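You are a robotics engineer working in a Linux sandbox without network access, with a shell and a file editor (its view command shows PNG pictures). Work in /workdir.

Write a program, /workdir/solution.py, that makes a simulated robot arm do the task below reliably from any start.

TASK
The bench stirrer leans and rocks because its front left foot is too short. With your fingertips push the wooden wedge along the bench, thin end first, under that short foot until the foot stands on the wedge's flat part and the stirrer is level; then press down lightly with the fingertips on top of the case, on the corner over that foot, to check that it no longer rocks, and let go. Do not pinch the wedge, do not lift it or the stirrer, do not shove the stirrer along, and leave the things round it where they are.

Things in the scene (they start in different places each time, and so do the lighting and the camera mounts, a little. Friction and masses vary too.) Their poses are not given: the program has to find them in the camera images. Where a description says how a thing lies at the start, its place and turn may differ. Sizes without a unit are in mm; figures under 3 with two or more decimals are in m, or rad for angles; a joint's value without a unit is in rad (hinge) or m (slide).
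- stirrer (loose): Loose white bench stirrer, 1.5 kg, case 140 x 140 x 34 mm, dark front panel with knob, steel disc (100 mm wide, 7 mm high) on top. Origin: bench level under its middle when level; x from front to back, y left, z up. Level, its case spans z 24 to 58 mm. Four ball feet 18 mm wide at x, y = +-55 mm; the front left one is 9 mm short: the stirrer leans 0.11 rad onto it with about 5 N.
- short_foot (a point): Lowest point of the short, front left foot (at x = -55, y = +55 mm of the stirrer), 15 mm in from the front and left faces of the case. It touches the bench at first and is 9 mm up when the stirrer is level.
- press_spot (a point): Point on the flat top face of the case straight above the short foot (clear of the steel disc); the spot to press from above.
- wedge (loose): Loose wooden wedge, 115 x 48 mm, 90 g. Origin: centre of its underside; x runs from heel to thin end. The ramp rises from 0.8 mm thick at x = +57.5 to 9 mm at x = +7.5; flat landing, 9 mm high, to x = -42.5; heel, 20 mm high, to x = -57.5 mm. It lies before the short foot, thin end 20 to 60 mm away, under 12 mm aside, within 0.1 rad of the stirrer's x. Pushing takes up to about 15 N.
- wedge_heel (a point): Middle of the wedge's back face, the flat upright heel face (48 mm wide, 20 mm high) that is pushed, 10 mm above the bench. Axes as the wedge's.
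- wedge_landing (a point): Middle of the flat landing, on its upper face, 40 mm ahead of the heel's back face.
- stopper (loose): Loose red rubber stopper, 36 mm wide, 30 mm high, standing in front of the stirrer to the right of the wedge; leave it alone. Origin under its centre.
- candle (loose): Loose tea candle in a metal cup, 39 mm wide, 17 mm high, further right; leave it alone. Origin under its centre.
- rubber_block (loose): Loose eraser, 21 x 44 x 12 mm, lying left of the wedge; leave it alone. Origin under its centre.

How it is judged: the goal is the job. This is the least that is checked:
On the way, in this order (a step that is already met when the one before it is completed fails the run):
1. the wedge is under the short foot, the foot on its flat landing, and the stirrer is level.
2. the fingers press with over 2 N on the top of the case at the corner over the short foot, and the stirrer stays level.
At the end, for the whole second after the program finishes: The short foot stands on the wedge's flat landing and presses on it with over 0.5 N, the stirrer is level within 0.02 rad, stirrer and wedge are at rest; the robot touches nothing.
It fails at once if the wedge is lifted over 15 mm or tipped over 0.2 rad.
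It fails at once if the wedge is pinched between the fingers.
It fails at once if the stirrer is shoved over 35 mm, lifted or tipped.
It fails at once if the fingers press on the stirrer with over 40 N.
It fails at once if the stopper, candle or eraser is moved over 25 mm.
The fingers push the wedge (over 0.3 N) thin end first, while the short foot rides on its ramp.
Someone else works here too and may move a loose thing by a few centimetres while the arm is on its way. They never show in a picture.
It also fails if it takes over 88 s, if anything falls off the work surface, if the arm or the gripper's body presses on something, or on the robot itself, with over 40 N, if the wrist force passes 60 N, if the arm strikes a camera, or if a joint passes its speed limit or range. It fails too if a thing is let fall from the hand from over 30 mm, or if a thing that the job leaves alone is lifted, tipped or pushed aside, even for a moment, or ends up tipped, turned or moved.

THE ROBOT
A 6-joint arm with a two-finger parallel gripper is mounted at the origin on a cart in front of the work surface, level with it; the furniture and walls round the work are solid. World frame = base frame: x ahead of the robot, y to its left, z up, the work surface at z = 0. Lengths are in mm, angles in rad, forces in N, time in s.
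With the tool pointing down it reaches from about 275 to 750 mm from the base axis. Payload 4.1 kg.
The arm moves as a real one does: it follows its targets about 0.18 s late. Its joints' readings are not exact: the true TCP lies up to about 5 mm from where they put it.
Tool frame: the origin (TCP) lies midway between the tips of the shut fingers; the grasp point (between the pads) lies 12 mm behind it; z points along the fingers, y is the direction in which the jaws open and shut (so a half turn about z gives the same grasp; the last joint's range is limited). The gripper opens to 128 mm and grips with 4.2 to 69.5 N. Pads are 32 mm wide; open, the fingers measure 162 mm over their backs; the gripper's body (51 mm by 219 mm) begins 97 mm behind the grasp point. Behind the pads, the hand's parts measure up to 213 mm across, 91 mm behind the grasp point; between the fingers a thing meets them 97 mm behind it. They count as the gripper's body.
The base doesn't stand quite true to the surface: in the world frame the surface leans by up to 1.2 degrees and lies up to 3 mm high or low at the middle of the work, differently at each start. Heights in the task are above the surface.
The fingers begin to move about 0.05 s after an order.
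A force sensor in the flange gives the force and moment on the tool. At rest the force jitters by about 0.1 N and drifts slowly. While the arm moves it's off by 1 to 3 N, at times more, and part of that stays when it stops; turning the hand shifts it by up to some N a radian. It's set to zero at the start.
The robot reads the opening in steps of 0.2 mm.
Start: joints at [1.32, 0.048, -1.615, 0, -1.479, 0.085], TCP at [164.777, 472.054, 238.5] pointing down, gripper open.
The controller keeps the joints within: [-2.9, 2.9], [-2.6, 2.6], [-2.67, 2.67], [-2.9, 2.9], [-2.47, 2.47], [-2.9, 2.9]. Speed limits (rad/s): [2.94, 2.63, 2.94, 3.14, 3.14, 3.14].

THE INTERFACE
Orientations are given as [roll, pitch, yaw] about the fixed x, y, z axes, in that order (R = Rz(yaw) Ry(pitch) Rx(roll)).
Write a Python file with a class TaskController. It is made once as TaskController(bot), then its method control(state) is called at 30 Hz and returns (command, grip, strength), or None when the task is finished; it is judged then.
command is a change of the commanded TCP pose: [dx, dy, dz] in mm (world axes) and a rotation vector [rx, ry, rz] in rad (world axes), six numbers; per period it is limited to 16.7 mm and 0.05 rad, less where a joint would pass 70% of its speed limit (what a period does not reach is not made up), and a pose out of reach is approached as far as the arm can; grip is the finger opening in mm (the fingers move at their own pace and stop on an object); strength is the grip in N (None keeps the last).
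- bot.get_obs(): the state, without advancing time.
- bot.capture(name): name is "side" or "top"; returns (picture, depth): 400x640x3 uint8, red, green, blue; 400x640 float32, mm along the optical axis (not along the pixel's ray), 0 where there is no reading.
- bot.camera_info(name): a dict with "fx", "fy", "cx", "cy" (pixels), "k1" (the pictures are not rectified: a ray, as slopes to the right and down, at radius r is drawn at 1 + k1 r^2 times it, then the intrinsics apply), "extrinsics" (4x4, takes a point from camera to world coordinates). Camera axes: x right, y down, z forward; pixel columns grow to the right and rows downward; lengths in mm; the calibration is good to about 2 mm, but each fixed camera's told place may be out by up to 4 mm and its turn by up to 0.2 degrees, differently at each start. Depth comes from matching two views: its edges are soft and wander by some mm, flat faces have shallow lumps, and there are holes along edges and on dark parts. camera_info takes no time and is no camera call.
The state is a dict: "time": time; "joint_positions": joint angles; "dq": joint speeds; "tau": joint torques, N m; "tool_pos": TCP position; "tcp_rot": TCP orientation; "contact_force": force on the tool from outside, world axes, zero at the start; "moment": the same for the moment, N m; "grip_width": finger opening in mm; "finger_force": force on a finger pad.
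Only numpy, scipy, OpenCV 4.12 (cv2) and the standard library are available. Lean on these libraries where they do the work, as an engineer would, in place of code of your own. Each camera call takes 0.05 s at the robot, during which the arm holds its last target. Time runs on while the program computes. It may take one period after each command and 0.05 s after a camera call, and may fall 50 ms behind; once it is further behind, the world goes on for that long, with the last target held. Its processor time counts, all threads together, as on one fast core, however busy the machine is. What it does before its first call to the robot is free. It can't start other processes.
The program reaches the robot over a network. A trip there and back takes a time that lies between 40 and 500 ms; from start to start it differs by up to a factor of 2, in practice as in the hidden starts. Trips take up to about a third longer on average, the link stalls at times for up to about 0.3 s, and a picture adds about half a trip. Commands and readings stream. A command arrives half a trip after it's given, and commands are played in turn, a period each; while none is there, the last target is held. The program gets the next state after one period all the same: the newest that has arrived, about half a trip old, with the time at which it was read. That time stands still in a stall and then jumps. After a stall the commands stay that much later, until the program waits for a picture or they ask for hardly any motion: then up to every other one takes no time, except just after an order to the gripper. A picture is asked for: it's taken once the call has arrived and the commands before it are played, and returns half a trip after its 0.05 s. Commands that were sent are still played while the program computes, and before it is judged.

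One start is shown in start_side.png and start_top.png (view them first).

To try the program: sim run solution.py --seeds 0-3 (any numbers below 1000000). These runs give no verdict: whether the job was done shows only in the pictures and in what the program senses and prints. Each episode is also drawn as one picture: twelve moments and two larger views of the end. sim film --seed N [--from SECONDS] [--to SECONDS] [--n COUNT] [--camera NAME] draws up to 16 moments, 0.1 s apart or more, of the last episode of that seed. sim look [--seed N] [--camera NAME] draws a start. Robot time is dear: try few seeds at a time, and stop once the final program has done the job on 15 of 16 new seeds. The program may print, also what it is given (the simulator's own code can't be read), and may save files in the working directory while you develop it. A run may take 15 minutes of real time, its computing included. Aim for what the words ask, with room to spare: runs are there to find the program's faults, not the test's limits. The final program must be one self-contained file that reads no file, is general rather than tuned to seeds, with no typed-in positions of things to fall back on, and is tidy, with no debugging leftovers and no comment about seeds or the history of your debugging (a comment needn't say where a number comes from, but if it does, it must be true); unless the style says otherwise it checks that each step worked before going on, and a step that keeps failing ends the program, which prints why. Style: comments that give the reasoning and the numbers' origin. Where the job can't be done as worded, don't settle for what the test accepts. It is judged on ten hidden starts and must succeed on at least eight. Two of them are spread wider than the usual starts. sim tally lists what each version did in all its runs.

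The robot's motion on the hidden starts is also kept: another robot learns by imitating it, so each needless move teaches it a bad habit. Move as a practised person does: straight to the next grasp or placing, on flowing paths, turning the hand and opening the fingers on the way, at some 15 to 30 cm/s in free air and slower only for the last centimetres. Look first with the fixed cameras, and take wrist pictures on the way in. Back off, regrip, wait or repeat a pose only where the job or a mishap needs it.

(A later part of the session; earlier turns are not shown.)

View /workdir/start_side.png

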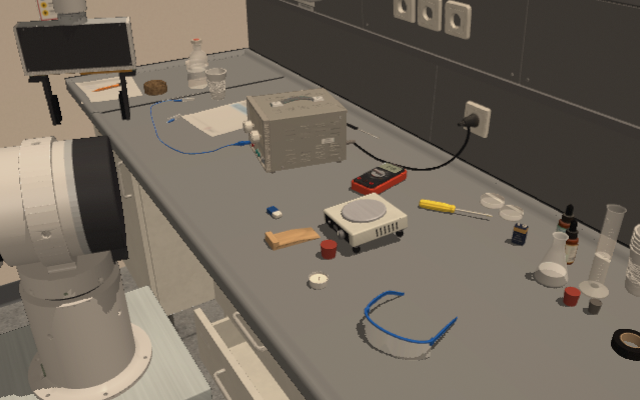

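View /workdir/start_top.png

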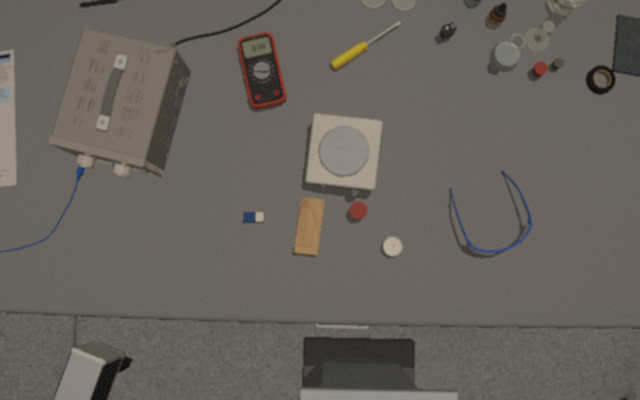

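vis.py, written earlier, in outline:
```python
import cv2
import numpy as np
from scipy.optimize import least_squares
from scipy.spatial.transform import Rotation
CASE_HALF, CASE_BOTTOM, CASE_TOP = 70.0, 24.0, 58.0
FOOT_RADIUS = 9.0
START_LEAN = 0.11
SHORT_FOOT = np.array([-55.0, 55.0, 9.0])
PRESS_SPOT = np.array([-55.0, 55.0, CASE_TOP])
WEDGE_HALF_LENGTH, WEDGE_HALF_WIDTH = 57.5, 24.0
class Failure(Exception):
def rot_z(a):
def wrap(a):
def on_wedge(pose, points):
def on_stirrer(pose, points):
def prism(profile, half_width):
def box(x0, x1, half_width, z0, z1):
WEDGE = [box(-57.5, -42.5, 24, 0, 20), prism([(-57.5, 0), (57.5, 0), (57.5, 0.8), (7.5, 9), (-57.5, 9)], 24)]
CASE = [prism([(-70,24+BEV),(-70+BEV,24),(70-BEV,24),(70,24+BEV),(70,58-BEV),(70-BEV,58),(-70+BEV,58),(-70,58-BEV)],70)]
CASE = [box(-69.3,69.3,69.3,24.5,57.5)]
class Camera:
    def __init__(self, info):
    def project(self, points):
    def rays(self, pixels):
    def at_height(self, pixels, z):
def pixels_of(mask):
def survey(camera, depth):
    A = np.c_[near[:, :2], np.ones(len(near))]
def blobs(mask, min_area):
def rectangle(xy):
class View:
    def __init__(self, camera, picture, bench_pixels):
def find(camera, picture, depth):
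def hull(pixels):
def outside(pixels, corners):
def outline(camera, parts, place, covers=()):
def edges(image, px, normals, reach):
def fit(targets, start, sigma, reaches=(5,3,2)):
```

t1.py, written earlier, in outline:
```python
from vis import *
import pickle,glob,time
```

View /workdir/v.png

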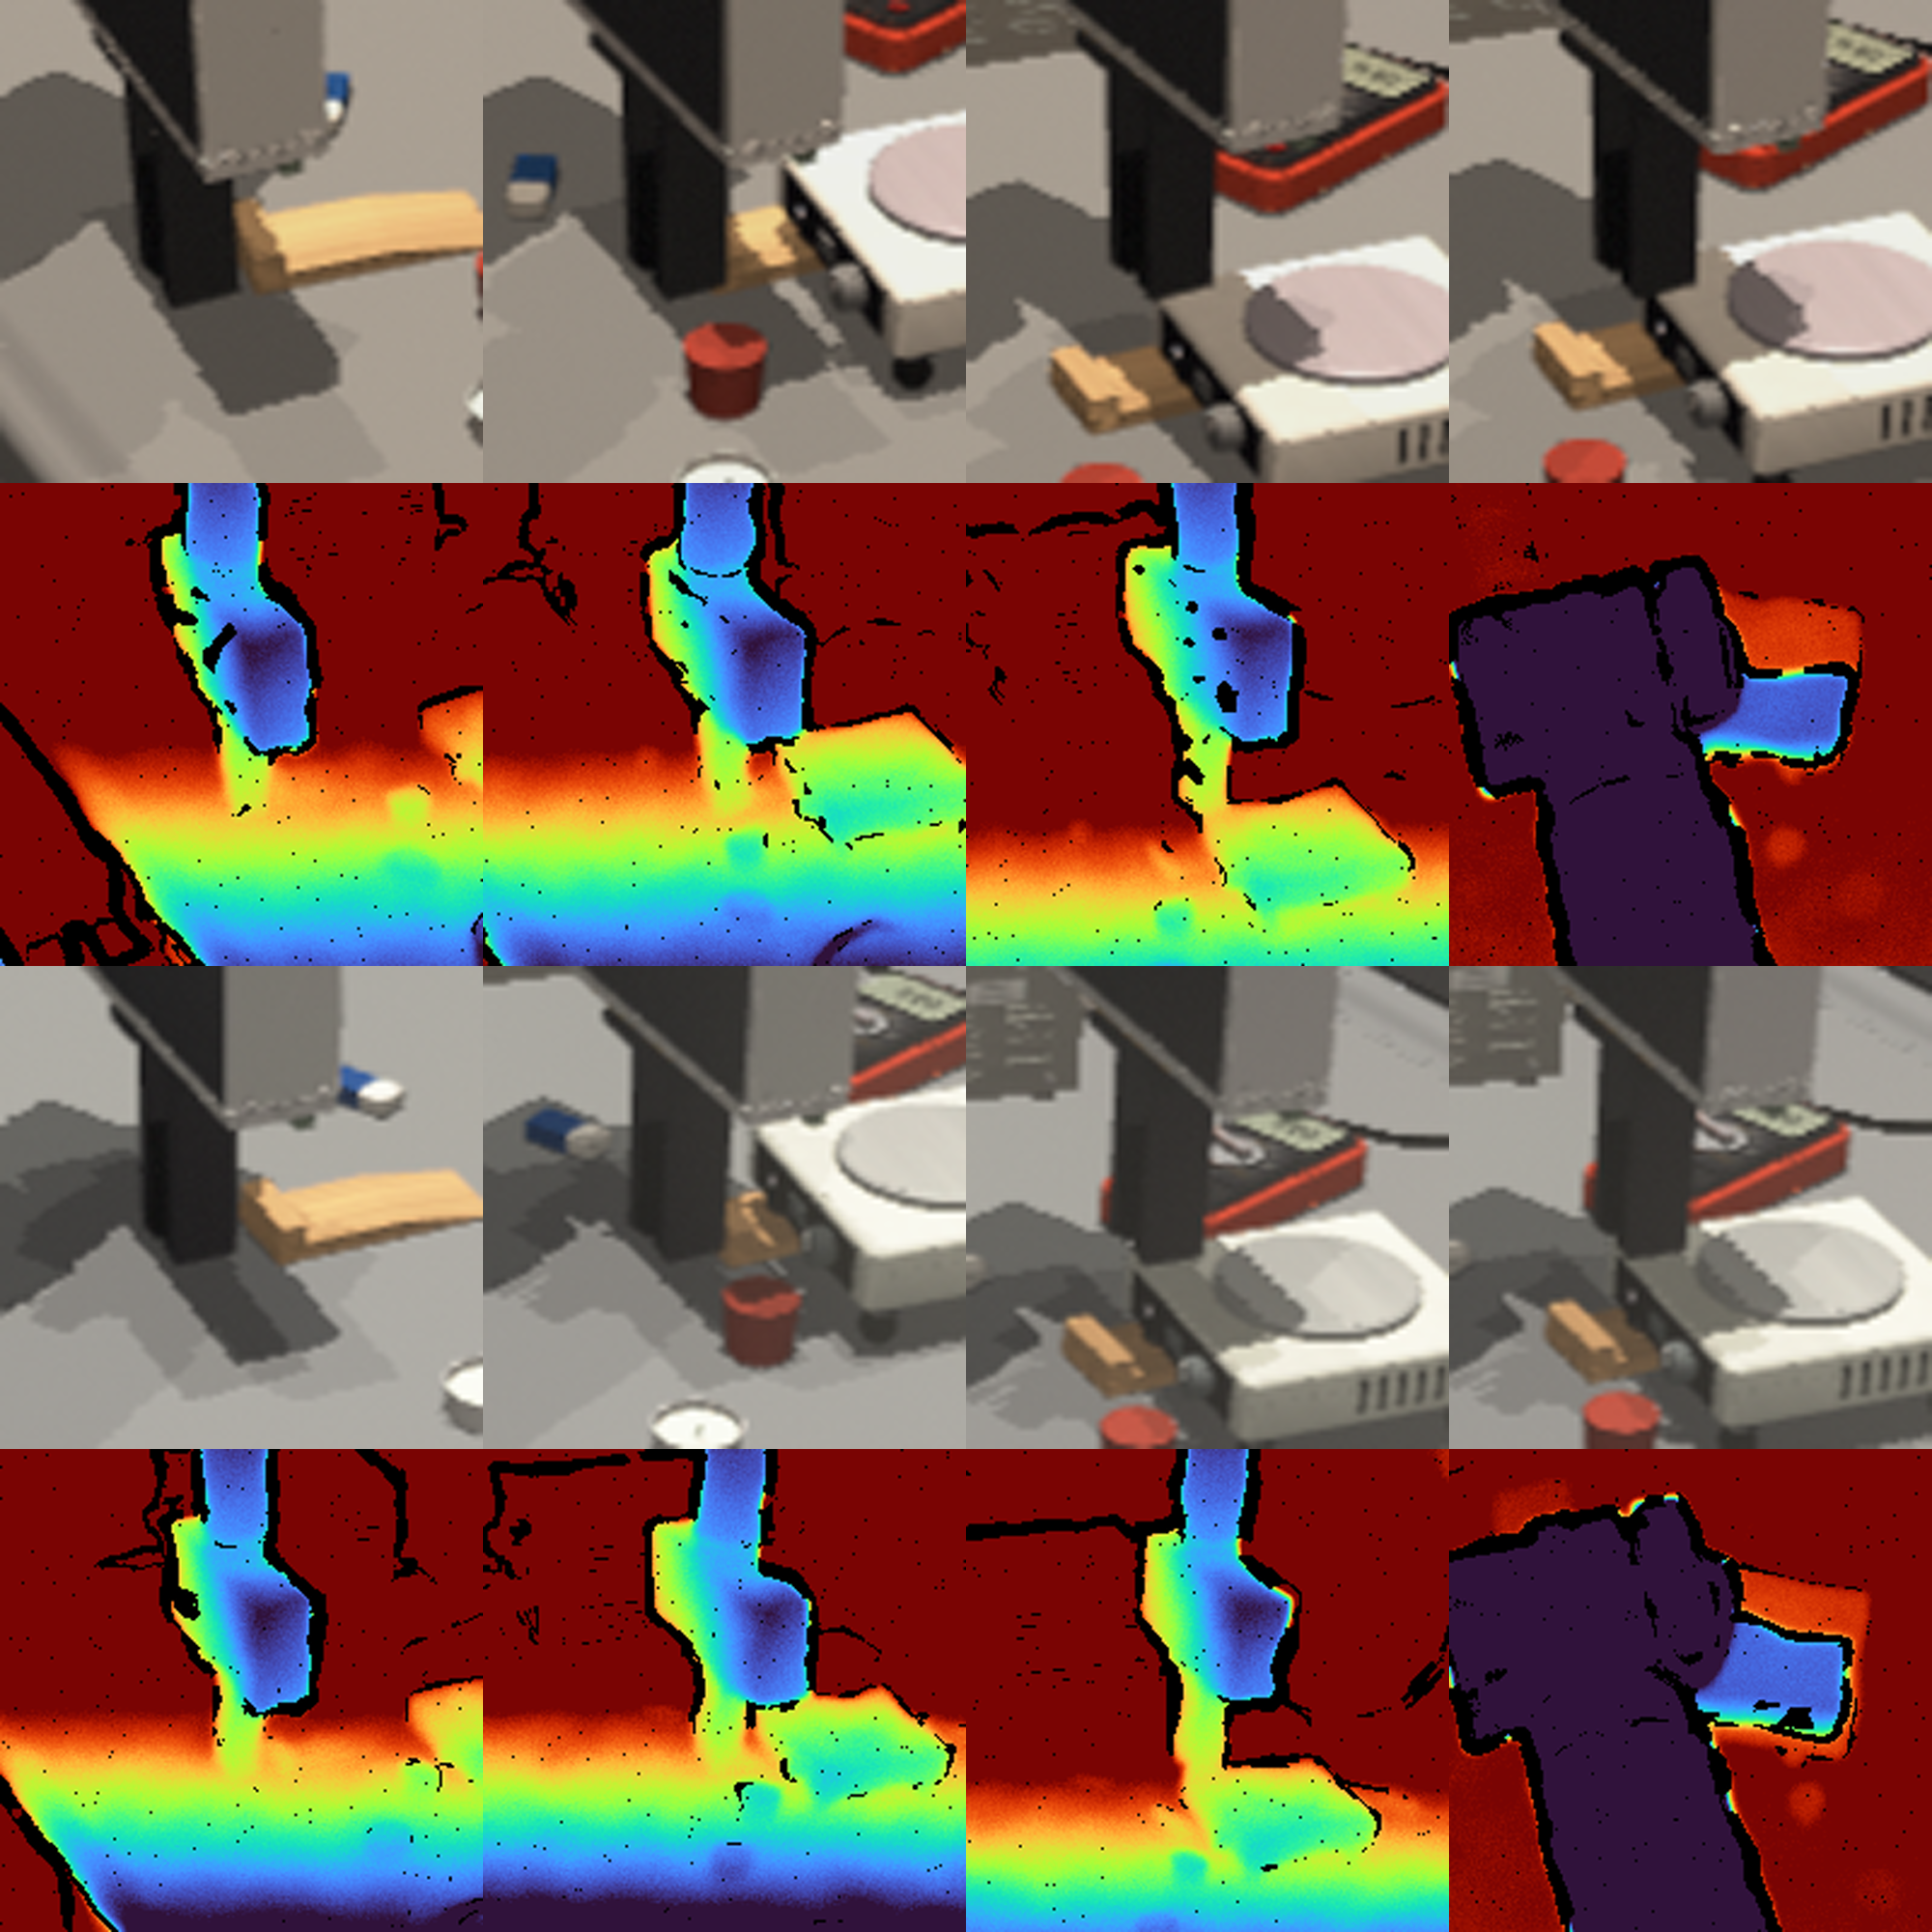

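```bash
cd /workdir; cat > vis2.py <<'E'
import cv2
import numpy as np
from scipy.interpolate import BSpline
from scipy.optimize import least_squares
from scipy.spatial.transform import Rotation

# ---- The things, in their own frames (mm, rad; from the task's description) ----

CASE_TOP = 58.0
FOOT_RADIUS = 9.0
START_LEAN = 0.11
SHORT_FOOT = np.array([-55.0, 55.0, 9.0])
HEEL_X = -57.5
LANDING_X = (-42.5, 7.5)
WEDGE_HALF_WIDTH = 24.0
PAD_HALF_WIDTH = 16.0
FINGER_THICKNESS = 17.0     # half of 162 over the backs less 128 opening


def prism(profile, y0, y1):
    """Corners of an (x, z) profile drawn out along y."""
    return np.array([[x, y, z] for x, z in profile for y in (y0, y1)], float)


def box(x0, x1, y0, y1, z0, z1):
    return prism([(x0, z0), (x1, z0), (x1, z1), (x0, z1)], y0, y1)


WEDGE = [box(-57.5, -42.5, -24, 24, 0, 20),
         prism([(-57.5, 0), (57.5, 0), (57.5, 0.8), (7.5, 9), (-57.5, 9)], -24, 24)]
CASE = box(-70, 70, -70, 70, 24, CASE_TOP)
# The case's edges are rounded: in pictures its bright top ends a little inside them.
LID = [prism([(-68.4, 57.3), (68.4, 57.3)], -68.4, 68.4)]


class Failure(Exception):
    """A step cannot be done; the text says why."""


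def rot_z(angle):
    c, s = np.cos(angle), np.sin(angle)
    return np.array([[c, -s, 0.0], [s, c, 0.0], [0.0, 0.0, 1.0]])


def wrap(angle):
    return (angle + np.pi) % (2 * np.pi) - np.pi


def on_wedge(pose, points):
    """Bench coordinates of points of a thing that lies flat at pose (x, y, yaw)."""
    return np.asarray(points) @ rot_z(pose[2]).T + [pose[0], pose[1], 0.0]


def on_stirrer(pose, points):
    lean = cv2.Rodrigues(pose[3] * np.array([-1.0, -1.0, 0.0]) / np.sqrt(2))[0]
    pivot = np.array([0.0, 0.0, FOOT_RADIUS])
    return on_wedge(pose, (points - pivot) @ lean.T + pivot)


class Camera:
    def __init__(self, info):
        self.focal = np.array([info["fx"], info["fy"]])
        self.centre = np.array([info["cx"], info["cy"]])
        self.k1 = info["k1"]
        pose = np.array(info["extrinsics"], float)
        self.axes, self.place = pose[:3, :3], pose[:3, 3]

    def project(self, points):
        local = (points - self.place) @ self.axes
        ray = local[..., :2] / local[..., 2:]
        return ray * (1 + self.k1 * (ray ** 2).sum(-1, keepdims=True)) * self.focal + self.centre

    def rays(self, pixels):
        drawn = ((pixels - self.centre) / self.focal).reshape(-1, 1, 2)
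        ray = cv2.undistortPoints(drawn, np.eye(3), np.array([self.k1, 0, 0, 0])).reshape(-1, 2)
        return np.c_[ray, np.ones(len(ray))] @ self.axes.T

    def at_height(self, pixels, z):
        rays = self.rays(pixels)
        return self.place + rays * ((z - self.place[2]) / rays[:, 2:])

def sample(image, pixels, how=cv2.INTER_LINEAR):
    grid = pixels.astype(np.float32).reshape(-1, pixels.shape[-2], 2)
    values = cv2.remap(image, grid, None, how)
    return values.reshape(pixels.shape[:-1] + image.shape[2:])

def hull(pixels):
    return cv2.convexHull(pixels.astype(np.float32), returnPoints=False).ravel()

def outside(pixels, corners):
    ring = corners[hull(corners)]
    side = np.roll(ring, -1, 0) - ring
    normal = np.c_[side[:, 1], -side[:, 0]] / np.linalg.norm(side, axis=1, keepdims=True)
    return (pixels @ normal.T - (ring * normal).sum(1)).max(-1)

class Outline:
    def __init__(self, camera, image, parts, place, covers=(), step=0.06):
        self.camera, self.image, self.parts, self.place, self.step = camera, image, parts, place, step
        self.covers = [camera.project(cover) for cover in covers]

    def pixels(self, pose, points):
        return self.camera.project(self.place(pose, points))

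    def trace(self, pose):
        shapes = [self.pixels(pose, part) for part in self.parts]
        points, normals = [], []
        for part, shape in zip(self.parts, shapes):
            ring = hull(shape)
            for i, j in zip(ring, np.roll(ring, -1)):
                du, dv = shape[j] - shape[i]
                length = np.hypot(du, dv)
                for along in np.arange(1.5, length - 1.4, 1.5):
                    points.append(part[i] + along / length * (part[j] - part[i]))
                    normals.append([dv / length, -du / length])
        points, normals = np.array(points), np.array(normals)
        pixels = self.pixels(pose, points)
        keep = np.all([outside(pixels + 1.5 * normals, shape) > 0.7 for shape in shapes]
                      + [outside(pixels, cover) > 2.5 for cover in self.covers], axis=0)
        return points[keep], pixels[keep], normals[keep]

    def measure(self, pose, reach):
        points, pixels, normals = self.trace(pose)
        along = np.arange(-reach - 1, reach + 1.01, 0.25)
        profile = sample(self.image, pixels[:, None] + along[:, None] * normals[:, None])
        profile = cv2.GaussianBlur(profile, (7, 1), 1.5)
        drop = profile[:, :-8] - profile[:, 8:]
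        best = drop.argmax(1)
        good = (drop.max(1) > self.step) & (best > 0) & (best < drop.shape[1] - 1)
        edges = pixels + along[4:-4][best, None] * normals
        return points[good], edges[good], normals[good], len(points)

    def search(self, pose, shifts, turns=(0.0,)):
        smooth = cv2.GaussianBlur(self.image, (0, 0), 1.0)
        slope = np.dstack([cv2.Sobel(smooth, -1, 1, 0), cv2.Sobel(smooth, -1, 0, 1)]) / 8
        for cover in self.covers:
            cv2.fillConvexPoly(slope, np.round(cover[hull(cover)]).astype(np.int32), (0, 0))
        points, pixels, normals = (a[::2] for a in self.trace(pose))
        centre = self.place(pose, points).mean(0)
        moves = self.camera.project(centre + shifts) - self.camera.project(centre)
        best_score=-1
        for turn in turns:
            turned = pose.copy(); turned[2]+=turn
            drop = -(sample(slope, self.pixels(turned, points) + moves[:, None]) * normals.astype(np.float32)).sum(-1).clip(None,0)
            score = (drop / (drop + self.step)).mean(1)
            if score.max()>best_score: best_score, best = score.max(), (shifts[score.argmax()], turn)
        return best

def fit(outlines, start, spread, reaches=(3,2,1.5), prior=None):
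    pose = start
    prior = start if prior is None else prior
    for reach in reaches:
        seen = [outline.measure(pose, reach) for outline in outlines]
        def misses(trial):
            return np.concatenate([((o.pixels(trial, points) - edges) * normals).sum(1)
                                   for o, (points, edges, normals, _) in zip(outlines, seen)])
        pose = least_squares(lambda trial: np.r_[misses(trial), 0.5 * (trial - prior) / spread],
                             pose, x_scale=spread, loss="cauchy", f_scale=0.7, max_nfev=6, ftol=1e-3).x
    fit.seen=[(o.camera,o.place,*s[:3]) for o,s in zip(outlines,seen)]; fit.m=misses(pose)
    return pose, (abs(misses(pose)) < 1).sum() / sum(s[3] for s in seen)

def grid(span, step):
    ticks = np.arange(-span, span + 0.1, step)
    return np.array([[x, y, 0.0] for x in ticks for y in ticks])

def tones(camera,picture,centre):
    rgb=picture.astype(np.float32)
    rgb/=np.median(sample(rgb,camera.project(centre+grid(180,20))),axis=0)
    return rgb.mean(2), rgb[...,1]-rgb[...,2]
E
cat > t2.py <<'E'
from vis2 import *
import vis,pickle,glob,time
from t1 import draw
np.set_printoptions(precision=3,suppress=True,linewidth=170,legacy='1.25')
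import t1; 
def rough(top,pic,depth):
    plane,pts,height=vis.survey(top,depth)
    view=vis.View(top,pic,2*vis.pixels_of((abs(height)<3)&(depth[::2,::2]>0))[::10])
    tall=cv2.resize(cv2.medianBlur(height.astype(np.float32),3),None,fx=2,fy=2)
    m=cv2.morphologyEx(((tall>36)&(tall<85)&(view.grey>1.0)).astype(np.uint8),cv2.MORPH_OPEN,np.ones((5,5)))
    c,a,b,ang=min((vis.rectangle(top.at_height(vis.pixels_of(b),58)[:,:2]) for b in vis.blobs(m,1500)),key=lambda r:abs(r[1]-140)+abs(r[2]-140))
    rgb=cv2.GaussianBlur(view.rgb,(3,3),0)
    cw,a,b,aw=min((vis.rectangle(top.at_height(vis.pixels_of(b),8)[:,:2]) for b in vis.blobs((rgb[...,1]>1.22*rgb[...,2])&(tall<30),400)),key=lambda r:abs(r[1]-115)+abs(r[2]-48))
    if np.dot(c-cw,[np.cos(aw),np.sin(aw)])<0: aw+=np.pi
    aw=wrap(aw); ang=aw+wrap(4*(ang-aw))/4
    return plane,np.r_[c+rot_z(ang)[:2,:2]@[4,-4],ang,.11],np.r_[cw,aw]
def setup(d):
    top,side=Camera(d['info']['top']),Camera(d['info']['side'])
    plane,S,W=rough(top,*d['caps'][0][2])
    R=Rotation.align_vectors([[-plane[0],-plane[1],1]],[[0,0,1]])[0].as_matrix(); o=np.r_[(S[:2]+W[:2])/2,0]
    for c in(top,side): c.axes=R.T@c.axes; c.place=R.T@(c.place-o)+o
    g,w=tones(top,d['caps'][0][2][0],o)
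    S,qs=fit([Outline(top,g,LID,on_stirrer)],S,np.array([10,10,.1,.001]),(5,3,1.5)); ms=fit.m.mean()
    W,qw=fit([Outline(top,w,WEDGE,on_wedge,[on_stirrer(S,CASE)])],W,np.array([10,10,.1]),(5,3,1.5))
    g,w=tones(side,d['caps'][1][2][0],o)
    O=[Outline(side,g,LID,lambda e,p:on_stirrer(S,p)+e),Outline(side,w,WEDGE,lambda e,p:on_wedge(W,p)+e,[on_stirrer(S,CASE)])]
    e,_=O[0].search(np.zeros(3),grid(36,3))
    e,q=fit(O,e,np.array([1.,1,1])*3,prior=np.zeros(3)); side.place=side.place-e
    print(' top',S,W,round(qs,2),round(qw,2),round(ms,2),'side shift',e,round(q,2))
    return top,side,S,W,R,o
def hand(st,R,o):
    Rt=R.T@Rotation.from_euler('xyz',st['tcp_rot']).as_matrix()@np.diag([1,-1,-1]); p=R.T@(st['tool_pos']-o)+o
    return Rt,p
if __name__=='__main__':
  ims=[]
  for f in sorted(glob.glob('data/e_*.pkl')):
    d=pickle.load(open(f,'rb')); print(f)
    top,side,S,W,R,o=setup(d); S0=S
    for tag,n,(im,de),st,pos,yaw in d['caps'][1:]:
        if n!='side': continue
        t0=time.process_time()
        Rt,p=hand(st,R,o); cov=[b@Rt.T+p for b in(box(-20,20,-26,26,-4,110),box(-30,30,-114,114,100,215))]
        g,w=tones(side,im,o)
        if tag=='pushed': S=S*[1,1,1,0]; W=np.r_[p[:2]+Rt[:2,0]*73.5,W[2]]
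        O=Outline(side,g,LID,on_stirrer,cov); e,t=O.search(S,grid(51,3),np.arange(-.2,.21,.05))
        S,qs=fit([O],S+[*e[:2],t,0],np.array([10,10,.1,.1])); sa=[(c,lambda q,p,S=S:on_stirrer(S,p),*r) for c,pl,*r in fit.seen]; ms=fit.m.mean()
        O=Outline(side,w,WEDGE,on_wedge,cov+[on_stirrer(S,CASE)]); e,t=O.search(W,grid(51 if tag in('hover','start','low') else 15,3),np.arange(-.2,.21,.05))
        W,qw=fit([O],W+[*e[:2],t],np.array([10,10,.1]))
        foot=(on_stirrer(S,SHORT_FOOT)-np.r_[W[:2],0])@rot_z(W[2])
        print('  ',tag,S,W,round(qs,2),round(qw,2),round(ms,2),'foot',foot,round(time.process_time()-t0,2))
        if tag in('over','pushed') or (tag=='hover' and len(ims)<2): ims.append(draw(im,sa+fit.seen,side,W,on_stirrer(S,SHORT_FOOT)+[0,-20,20],5,65))
  cv2.imwrite('v.png',np.vstack([np.hstack(ims[:3]),np.hstack(ims[3:6])]))
E
OMP_NUM_THREADS=1 python3 t2.py
```

View /workdir/v.png

```text
data/e_382420.pkl
 top [647.329 -24.13    0.052   0.11 ] [477.793  20.175  -0.015] 1.0 1.0 -0.09 side shift [ 2.151  2.125 -5.938] 0.86
   start [645.348 -25.835   0.059   0.113] [478.224  22.045  -0.006] 0.98 0.97 -0.45 foot [109.324   4.145   0.241] 0.11
   hover [644.762 -25.935   0.062   0.111] [477.778  22.167  -0.008] 0.95 0.97 -0.46 foot [109.027   4.016   0.41 ] 0.11
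data/e_386103.pkl
 top [635.502  23.104  -0.13    0.11 ] [476.298  95.933  -0.221] 1.0 1.0 -0.23 side shift [-1.11  -1.669  0.73 ] 0.82
   start [634.303  21.765  -0.104   0.098] [476.718  97.523  -0.199] 0.95 0.89 -0.4 foot [109.782   6.154   1.407] 0.11
   hover [634.319  21.687  -0.102   0.098] [476.075  97.839  -0.197] 0.95 0.97 -0.42 foot [110.413   5.652   1.424] 0.11
   low [634.252  21.728  -0.102   0.096] [475.716  97.959  -0.194] 0.95 0.91 -0.43 foot [110.697   5.204   1.513] 0.1
   pushed [640.393  16.875  -0.189  -0.016] [611.204  95.729  -0.21 ] 0.86 1.0 -0.35 foot [-11.157 -17.217  10.239] 0.08
   over [640.09   16.785  -0.193  -0.014] [604.146  98.612  -0.137] 0.93 0.98 -0.4 foot [ -5.018 -18.146  10.084] 0.08
   press [640.57   16.993  -0.191  -0.018] [604.046  98.522  -0.134] 0.85 0.98 -0.32 foot [ -4.704 -17.909  10.376] 0.07
data/e_389615.pkl
 top [719.429 -27.953  -0.244   0.11 ] [591.922  62.804  -0.335] 1.0 1.0 -0.36 side shift [-3.738  1.84   1.496] 0.9
   start [717.93  -28.727  -0.235   0.108] [592.785  64.379  -0.316] 0.98 1.0 -0.33 foot [88.981  0.528  0.62 ] 0.11
   hover [717.824 -28.725  -0.232   0.106] [592.453  64.507  -0.313] 0.96 1.0 -0.34 foot [89.032 -0.039  0.804] 0.11
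data/e_399025.pkl
 top [705.2    69.781  -0.162   0.11 ] [559.124 154.544  -0.099] 1.0 1.0 -0.25 side shift [-3.738  3.14   0.181] 0.93
   start [703.557  68.539  -0.142   0.101] [559.729 156.192  -0.086] 1.0 0.95 -0.32 foot [ 99.243 -17.329   1.164] 0.08
   hover [703.337  68.589  -0.138   0.099] [559.397 156.238  -0.086] 0.98 0.96 -0.37 foot [ 99.116 -17.506   1.322] 0.1
   low [703.548  68.6    -0.139   0.099] [559.324 156.313  -0.087] 0.97 0.96 -0.37 foot [ 99.494 -17.304   1.341] 0.11
   pushed [705.872  65.18   -0.187  -0.002] [670.963 131.102  -0.137] 0.99 1.0 -0.36 foot [-8.628 -2.879  9.154] 0.07
   over [705.927  65.699  -0.187  -0.006] [680.879 131.357  -0.095] 0.85 0.97 -0.43 foot [-18.567  -3.178   9.445] 0.08
   press [706.635  66.047  -0.18   -0.013] [680.72 131.35  -0.09] 0.85 0.97 -0.3 foot [-18.166  -3.013  10.026] 0.07
data/e_408236.pkl
 top [675.8   108.567  -0.292   0.11 ] [561.409 206.481  -0.248] 1.0 1.0 -0.47 side shift [-4.293  2.68  -1.244] 0.97
   start [674.168 107.644  -0.276   0.1  ] [562.364 208.01   -0.232] 0.98 1.0 -0.28 foot [ 79.632 -14.882   1.273] 0.11
   hover [674.116 107.625  -0.275   0.098] [561.976 208.17   -0.225] 1.0 1.0 -0.29 foot [ 79.836 -15.571   1.403] 0.1
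data/e_432715.pkl
 top [609.447 201.149   0.269   0.11 ] [443.189 209.996   0.246] 1.0 1.0 -0.43 side shift [ 5.835 -7.04  -3.133] 0.83
   start [607.708 198.651   0.281   0.115] [443.223 211.472   0.258] 0.94 1.0 -0.54 foot [99.905 -1.019  0.047] 0.11
   hover [607.538 198.613   0.282   0.114] [443.25  211.582   0.256] 0.94 1.0 -0.57 foot [99.581 -0.973  0.184] 0.1
```

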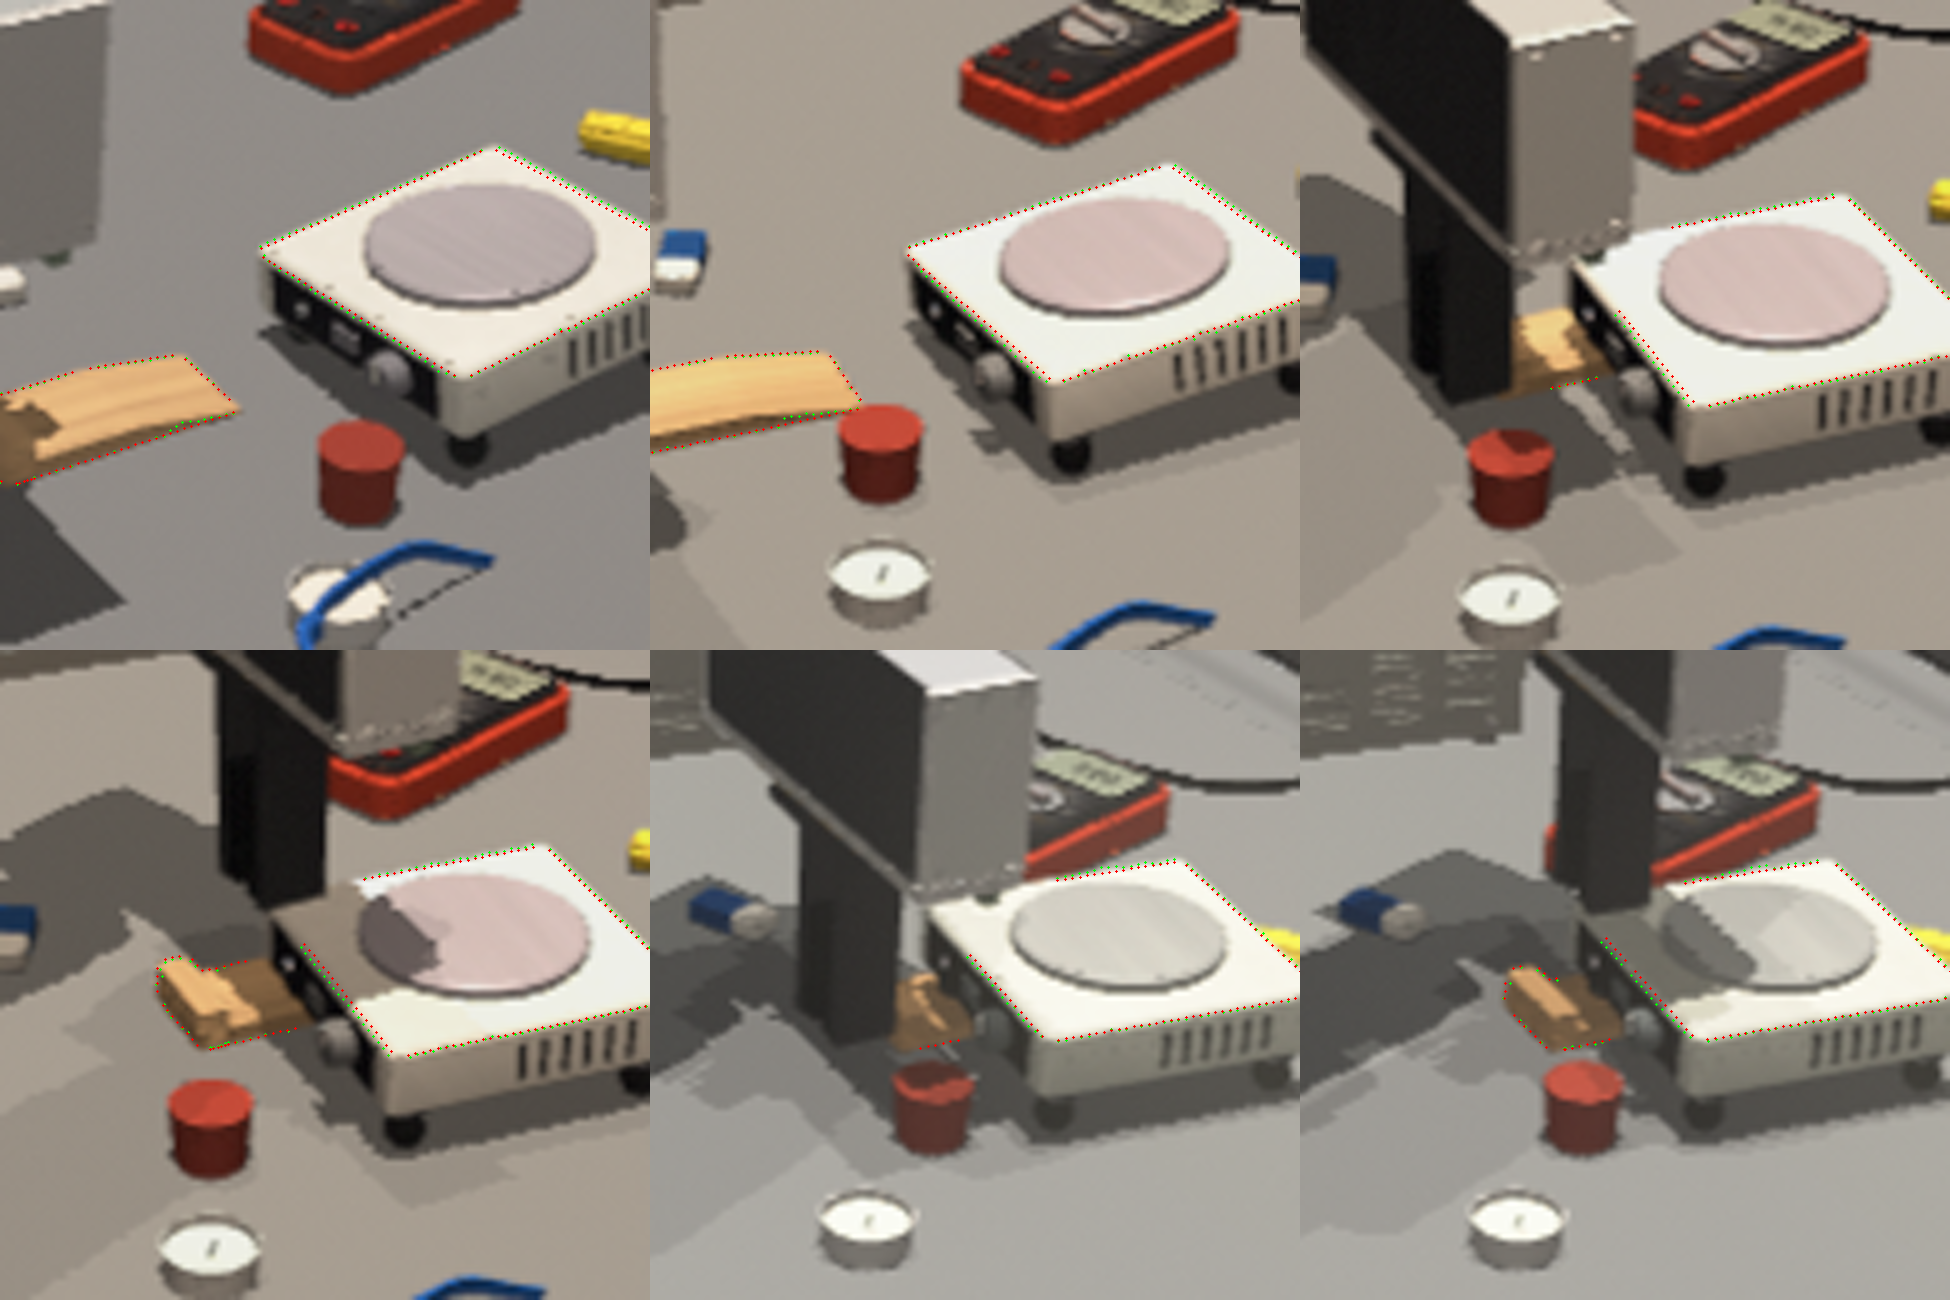

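```bash
cd /workdir; sed -i 's/^LID = .*/LID = [prism([(-68.8, 56.3), (68.8, 56.3)], -68.8, 68.8)]/' vis2.py; cat > t3.py <<'E'
from t2 import *
truth={'408236':([470.2,229.8,3.98],0),'432715':([352.25,187.7,2.59],0),'389615':([502.7,93.8,-.94],0),'382420':([383.5,21.2,-5.87],0),'386103':([585.4,83.3,55.82],58),'399025':([659.8,132.3,60.35],58)}
def raybox(cam,px,Rt,p,lo,hi):
    r=cam.rays(px)@Rt; c=(cam.place-p)@Rt
    a,b=(lo-c)/r,(hi-c)/r
    return np.minimum(a,b).max(1)
ims=[]
for f in sorted(glob.glob('data/e_*.pkl')):
    d=pickle.load(open(f,'rb')); print(f)
    top,side,S,W,R,o=setup(d)
    tp,tz=truth[f[7:13]]; print('   true ez',tz-(R.T@(np.array(tp)-o)+o)[2])
    for tag,n,(im,de),st,pos,yaw in d['caps'][2:]:
        Rt,p=hand(st,R,o); cam=side if n=='side' else top
        g,w=tones(cam,im,o)
        G=grid(250,8)+o; px=cam.project(G); dz=(G-cam.place)@cam.axes[:,2]
        ok=(px>1).all(1)&(px<[638,398]).all(1); px,dz=px[ok],dz[ok]
        res=sample(de,px,cv2.INTER_NEAREST)-dz; m=np.median(res)
        for k in (15,10,8): m=res[abs(res-m)<k].mean()
        if n=='side':
            h=st['grip_width']/2+14
            def place(q,pts): return (pts*[1+q[3],1+q[4],1])@Rt.T+p+q[:3]
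            cov=[box(-30,30,-114,114,100,215)@Rt.T+p, box(-30,30,-30,30,45,100)@Rt.T+p][:1]
            dark=np.median(sample(g,side.project(place(np.zeros(5),box(-5,5,-5,5,20,35)))))
            O=Outline(side,-np.minimum(g,dark+.2),[box(-16,16,-h,h,0,100)],place,cov,0.04)
            sh=grid(21,1.5)@side.axes.T
            e,_=O.search(np.zeros(5),sh); O.image=-np.log(g+.05); O.step=.12
            q,ql=fit([O],np.r_[e,0,0],np.array([4,4,4,.1,.001]),(2,1.5),prior=np.zeros(5))
            if tag in('hover','over'): ims.append(draw(im,fit.seen,side,q,p+[0,0,25],8,30))
            P=np.array([[x,-109.5,z] for x in np.arange(-14,15,2.) for z in np.arange(125,185,2.)])@Rt.T+p+q[:3]
            dd=sample(de,side.project(P),cv2.INTER_NEAREST); r1=np.median((dd-(P-side.place)@side.axes[:,2])[dd>0])-m
            P=np.array([[-25.5,y,z] for y in np.arange(-80,80,4.) for z in np.arange(130,180,2.)])@Rt.T+p+q[:3]
            dd=sample(de,side.project(P),cv2.INTER_NEAREST); r2=np.median((dd-(P-side.place)@side.axes[:,2])[dd>0])-m
            ray=(p-side.place)/np.linalg.norm(p-side.place)
            print('  ',tag,q,round(ql,2),'dark %.2f bench %.1f end %.1f back %.1f'%(dark,m,r1,r2),q[:3]+ray*r1)
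        else:
            P=np.array([[x,y,205] for x in np.arange(-14,15,2.) for y in np.arange(-98,-70,2.)])@Rt.T+p
            dd=sample(de,top.project(P),cv2.INTER_NEAREST); r1=np.median((dd-(P-top.place)@top.axes[:,2])[dd>0])-m
            print('        top ez %.1f'%-r1)
cv2.imwrite('v.png',np.vstack([np.hstack(ims[:4]),np.hstack(ims[4:8])]))
E
OMP_NUM_THREADS=1 python3 t3.py
```

View /workdir/v.png

```text
data/e_382420.pkl
 top [647.467 -24.15    0.052   0.11 ] [477.793  20.175  -0.015] 1.0 1.0 0.07 side shift [ 1.489  1.596 -4.918] 0.94
   true ez 2.900586318830286
   hover [ 1.72  -0.206  2.728 -0.003  0.   ] 0.9 dark 0.21 bench 2.3 end 1.4 back -6.7 [2.256 0.805 1.948]
        top ez 10.8
data/e_386103.pkl
 top [635.587  23.088  -0.129   0.11 ] [476.298  95.933  -0.221] 1.0 1.0 -0.06 side shift [-1.742 -2.658  1.799] 0.92
   true ez 2.499316307994036
   hover [-1.06   2.029  3.592 -0.042  0.   ] 0.95 dark 0.15 bench -0.6 end 0.2 back -1.1 [-0.972  2.22   3.458]
        top ez 7.9
   low [-0.702  2.015  3.518 -0.035  0.   ] 0.97 dark 0.15 bench -0.5 end 1.9 back -2.7 [-0.017  3.474  2.426]
        top ez 9.3
   pushed [-1.4    2.362  3.771 -0.034  0.   ] 0.97 dark 0.16 bench -0.3 end 3.5 back -1.4 [0.169 4.889 1.87 ]
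        top ez 7.4
   over [-2.097  2.455  3.135 -0.019  0.   ] 0.93 dark 0.16 bench -0.1 end 2.3 back 1.9 [-0.95   4.137  1.969]
        top ez 7.7
   press [-1.649  2.599  4.589 -0.018  0.   ] 0.93 dark 0.16 bench 0.1 end 1.3 back -0.4 [-1.035  3.499  3.952]
data/e_389615.pkl
 top [719.58  -27.969  -0.245   0.11 ] [591.922  62.804  -0.335] 1.0 1.0 -0.19 side shift [-3.843  2.133  1.943] 0.97
   true ez 1.5245512615379688
   hover [ 2.847  0.502  3.95  -0.071  0.   ] 1.0 dark 0.26 bench -2.1 end 4.3 back 0.8 [4.701 3.672 1.674]
        top ez 8.8
data/e_399025.pkl
 top [705.373  69.85   -0.163   0.11 ] [559.124 154.544  -0.099] 1.0 1.0 -0.08 side shift [-4.661  2.024  1.3  ] 0.97
   true ez -1.6377541233599189
   hover [ 0.526 -0.23   0.807 -0.037  0.   ] 0.95 dark 0.20 bench -9.6 end 8.5 back 1.8 [ 3.933  6.358 -3.403]
        top ez 3.9
   low [ 1.037 -0.333  0.931 -0.031  0.   ] 0.97 dark 0.19 bench -8.8 end 6.1 back 0.9 [ 3.47   4.319 -2.231]
        top ez 3.3
   pushed [ 0.25  -0.263  0.887  0.021  0.   ] 0.9 dark 0.32 bench -8.1 end 7.8 back 7.0 [ 4.047  5.366 -3.048]
        top ez 4.6
   over [-0.926 -0.435 -0.842  0.029  0.   ] 0.82 dark 0.34 bench -9.4 end 11.1 back 15.7 [ 4.914  7.547 -5.978]
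        top ez 3.6
   press [-0.261  0.215  0.888  0.023  0.   ] 0.74 dark 0.34 bench -8.1 end 9.9 back 15.1 [ 4.923  7.295 -3.718]
data/e_408236.pkl
 top [675.94  108.562  -0.291   0.11 ] [561.409 206.481  -0.248] 1.0 1.0 -0.29 side shift [-4.616  2.561 -0.686] 0.99
   true ez -2.9150261589507207
   hover [ 1.887 -0.815  0.189 -0.07   0.   ] 1.0 dark 0.23 bench 3.7 end 5.1 back 9.0 [ 3.892  3.174 -2.265]
        top ez 5.0
data/e_432715.pkl
 top [609.563 201.278   0.27    0.11 ] [443.189 209.996   0.246] 1.0 1.0 -0.24 side shift [ 4.779 -8.897 -1.579] 0.91
   true ez 0.6178167565085884
   hover [-5.08   2.209  6.465 -0.     0.   ] 0.89 dark 0.23 bench 3.7 end 9.5 back 7.7 [-2.008  9.682  1.407]
        top ez 4.4
```

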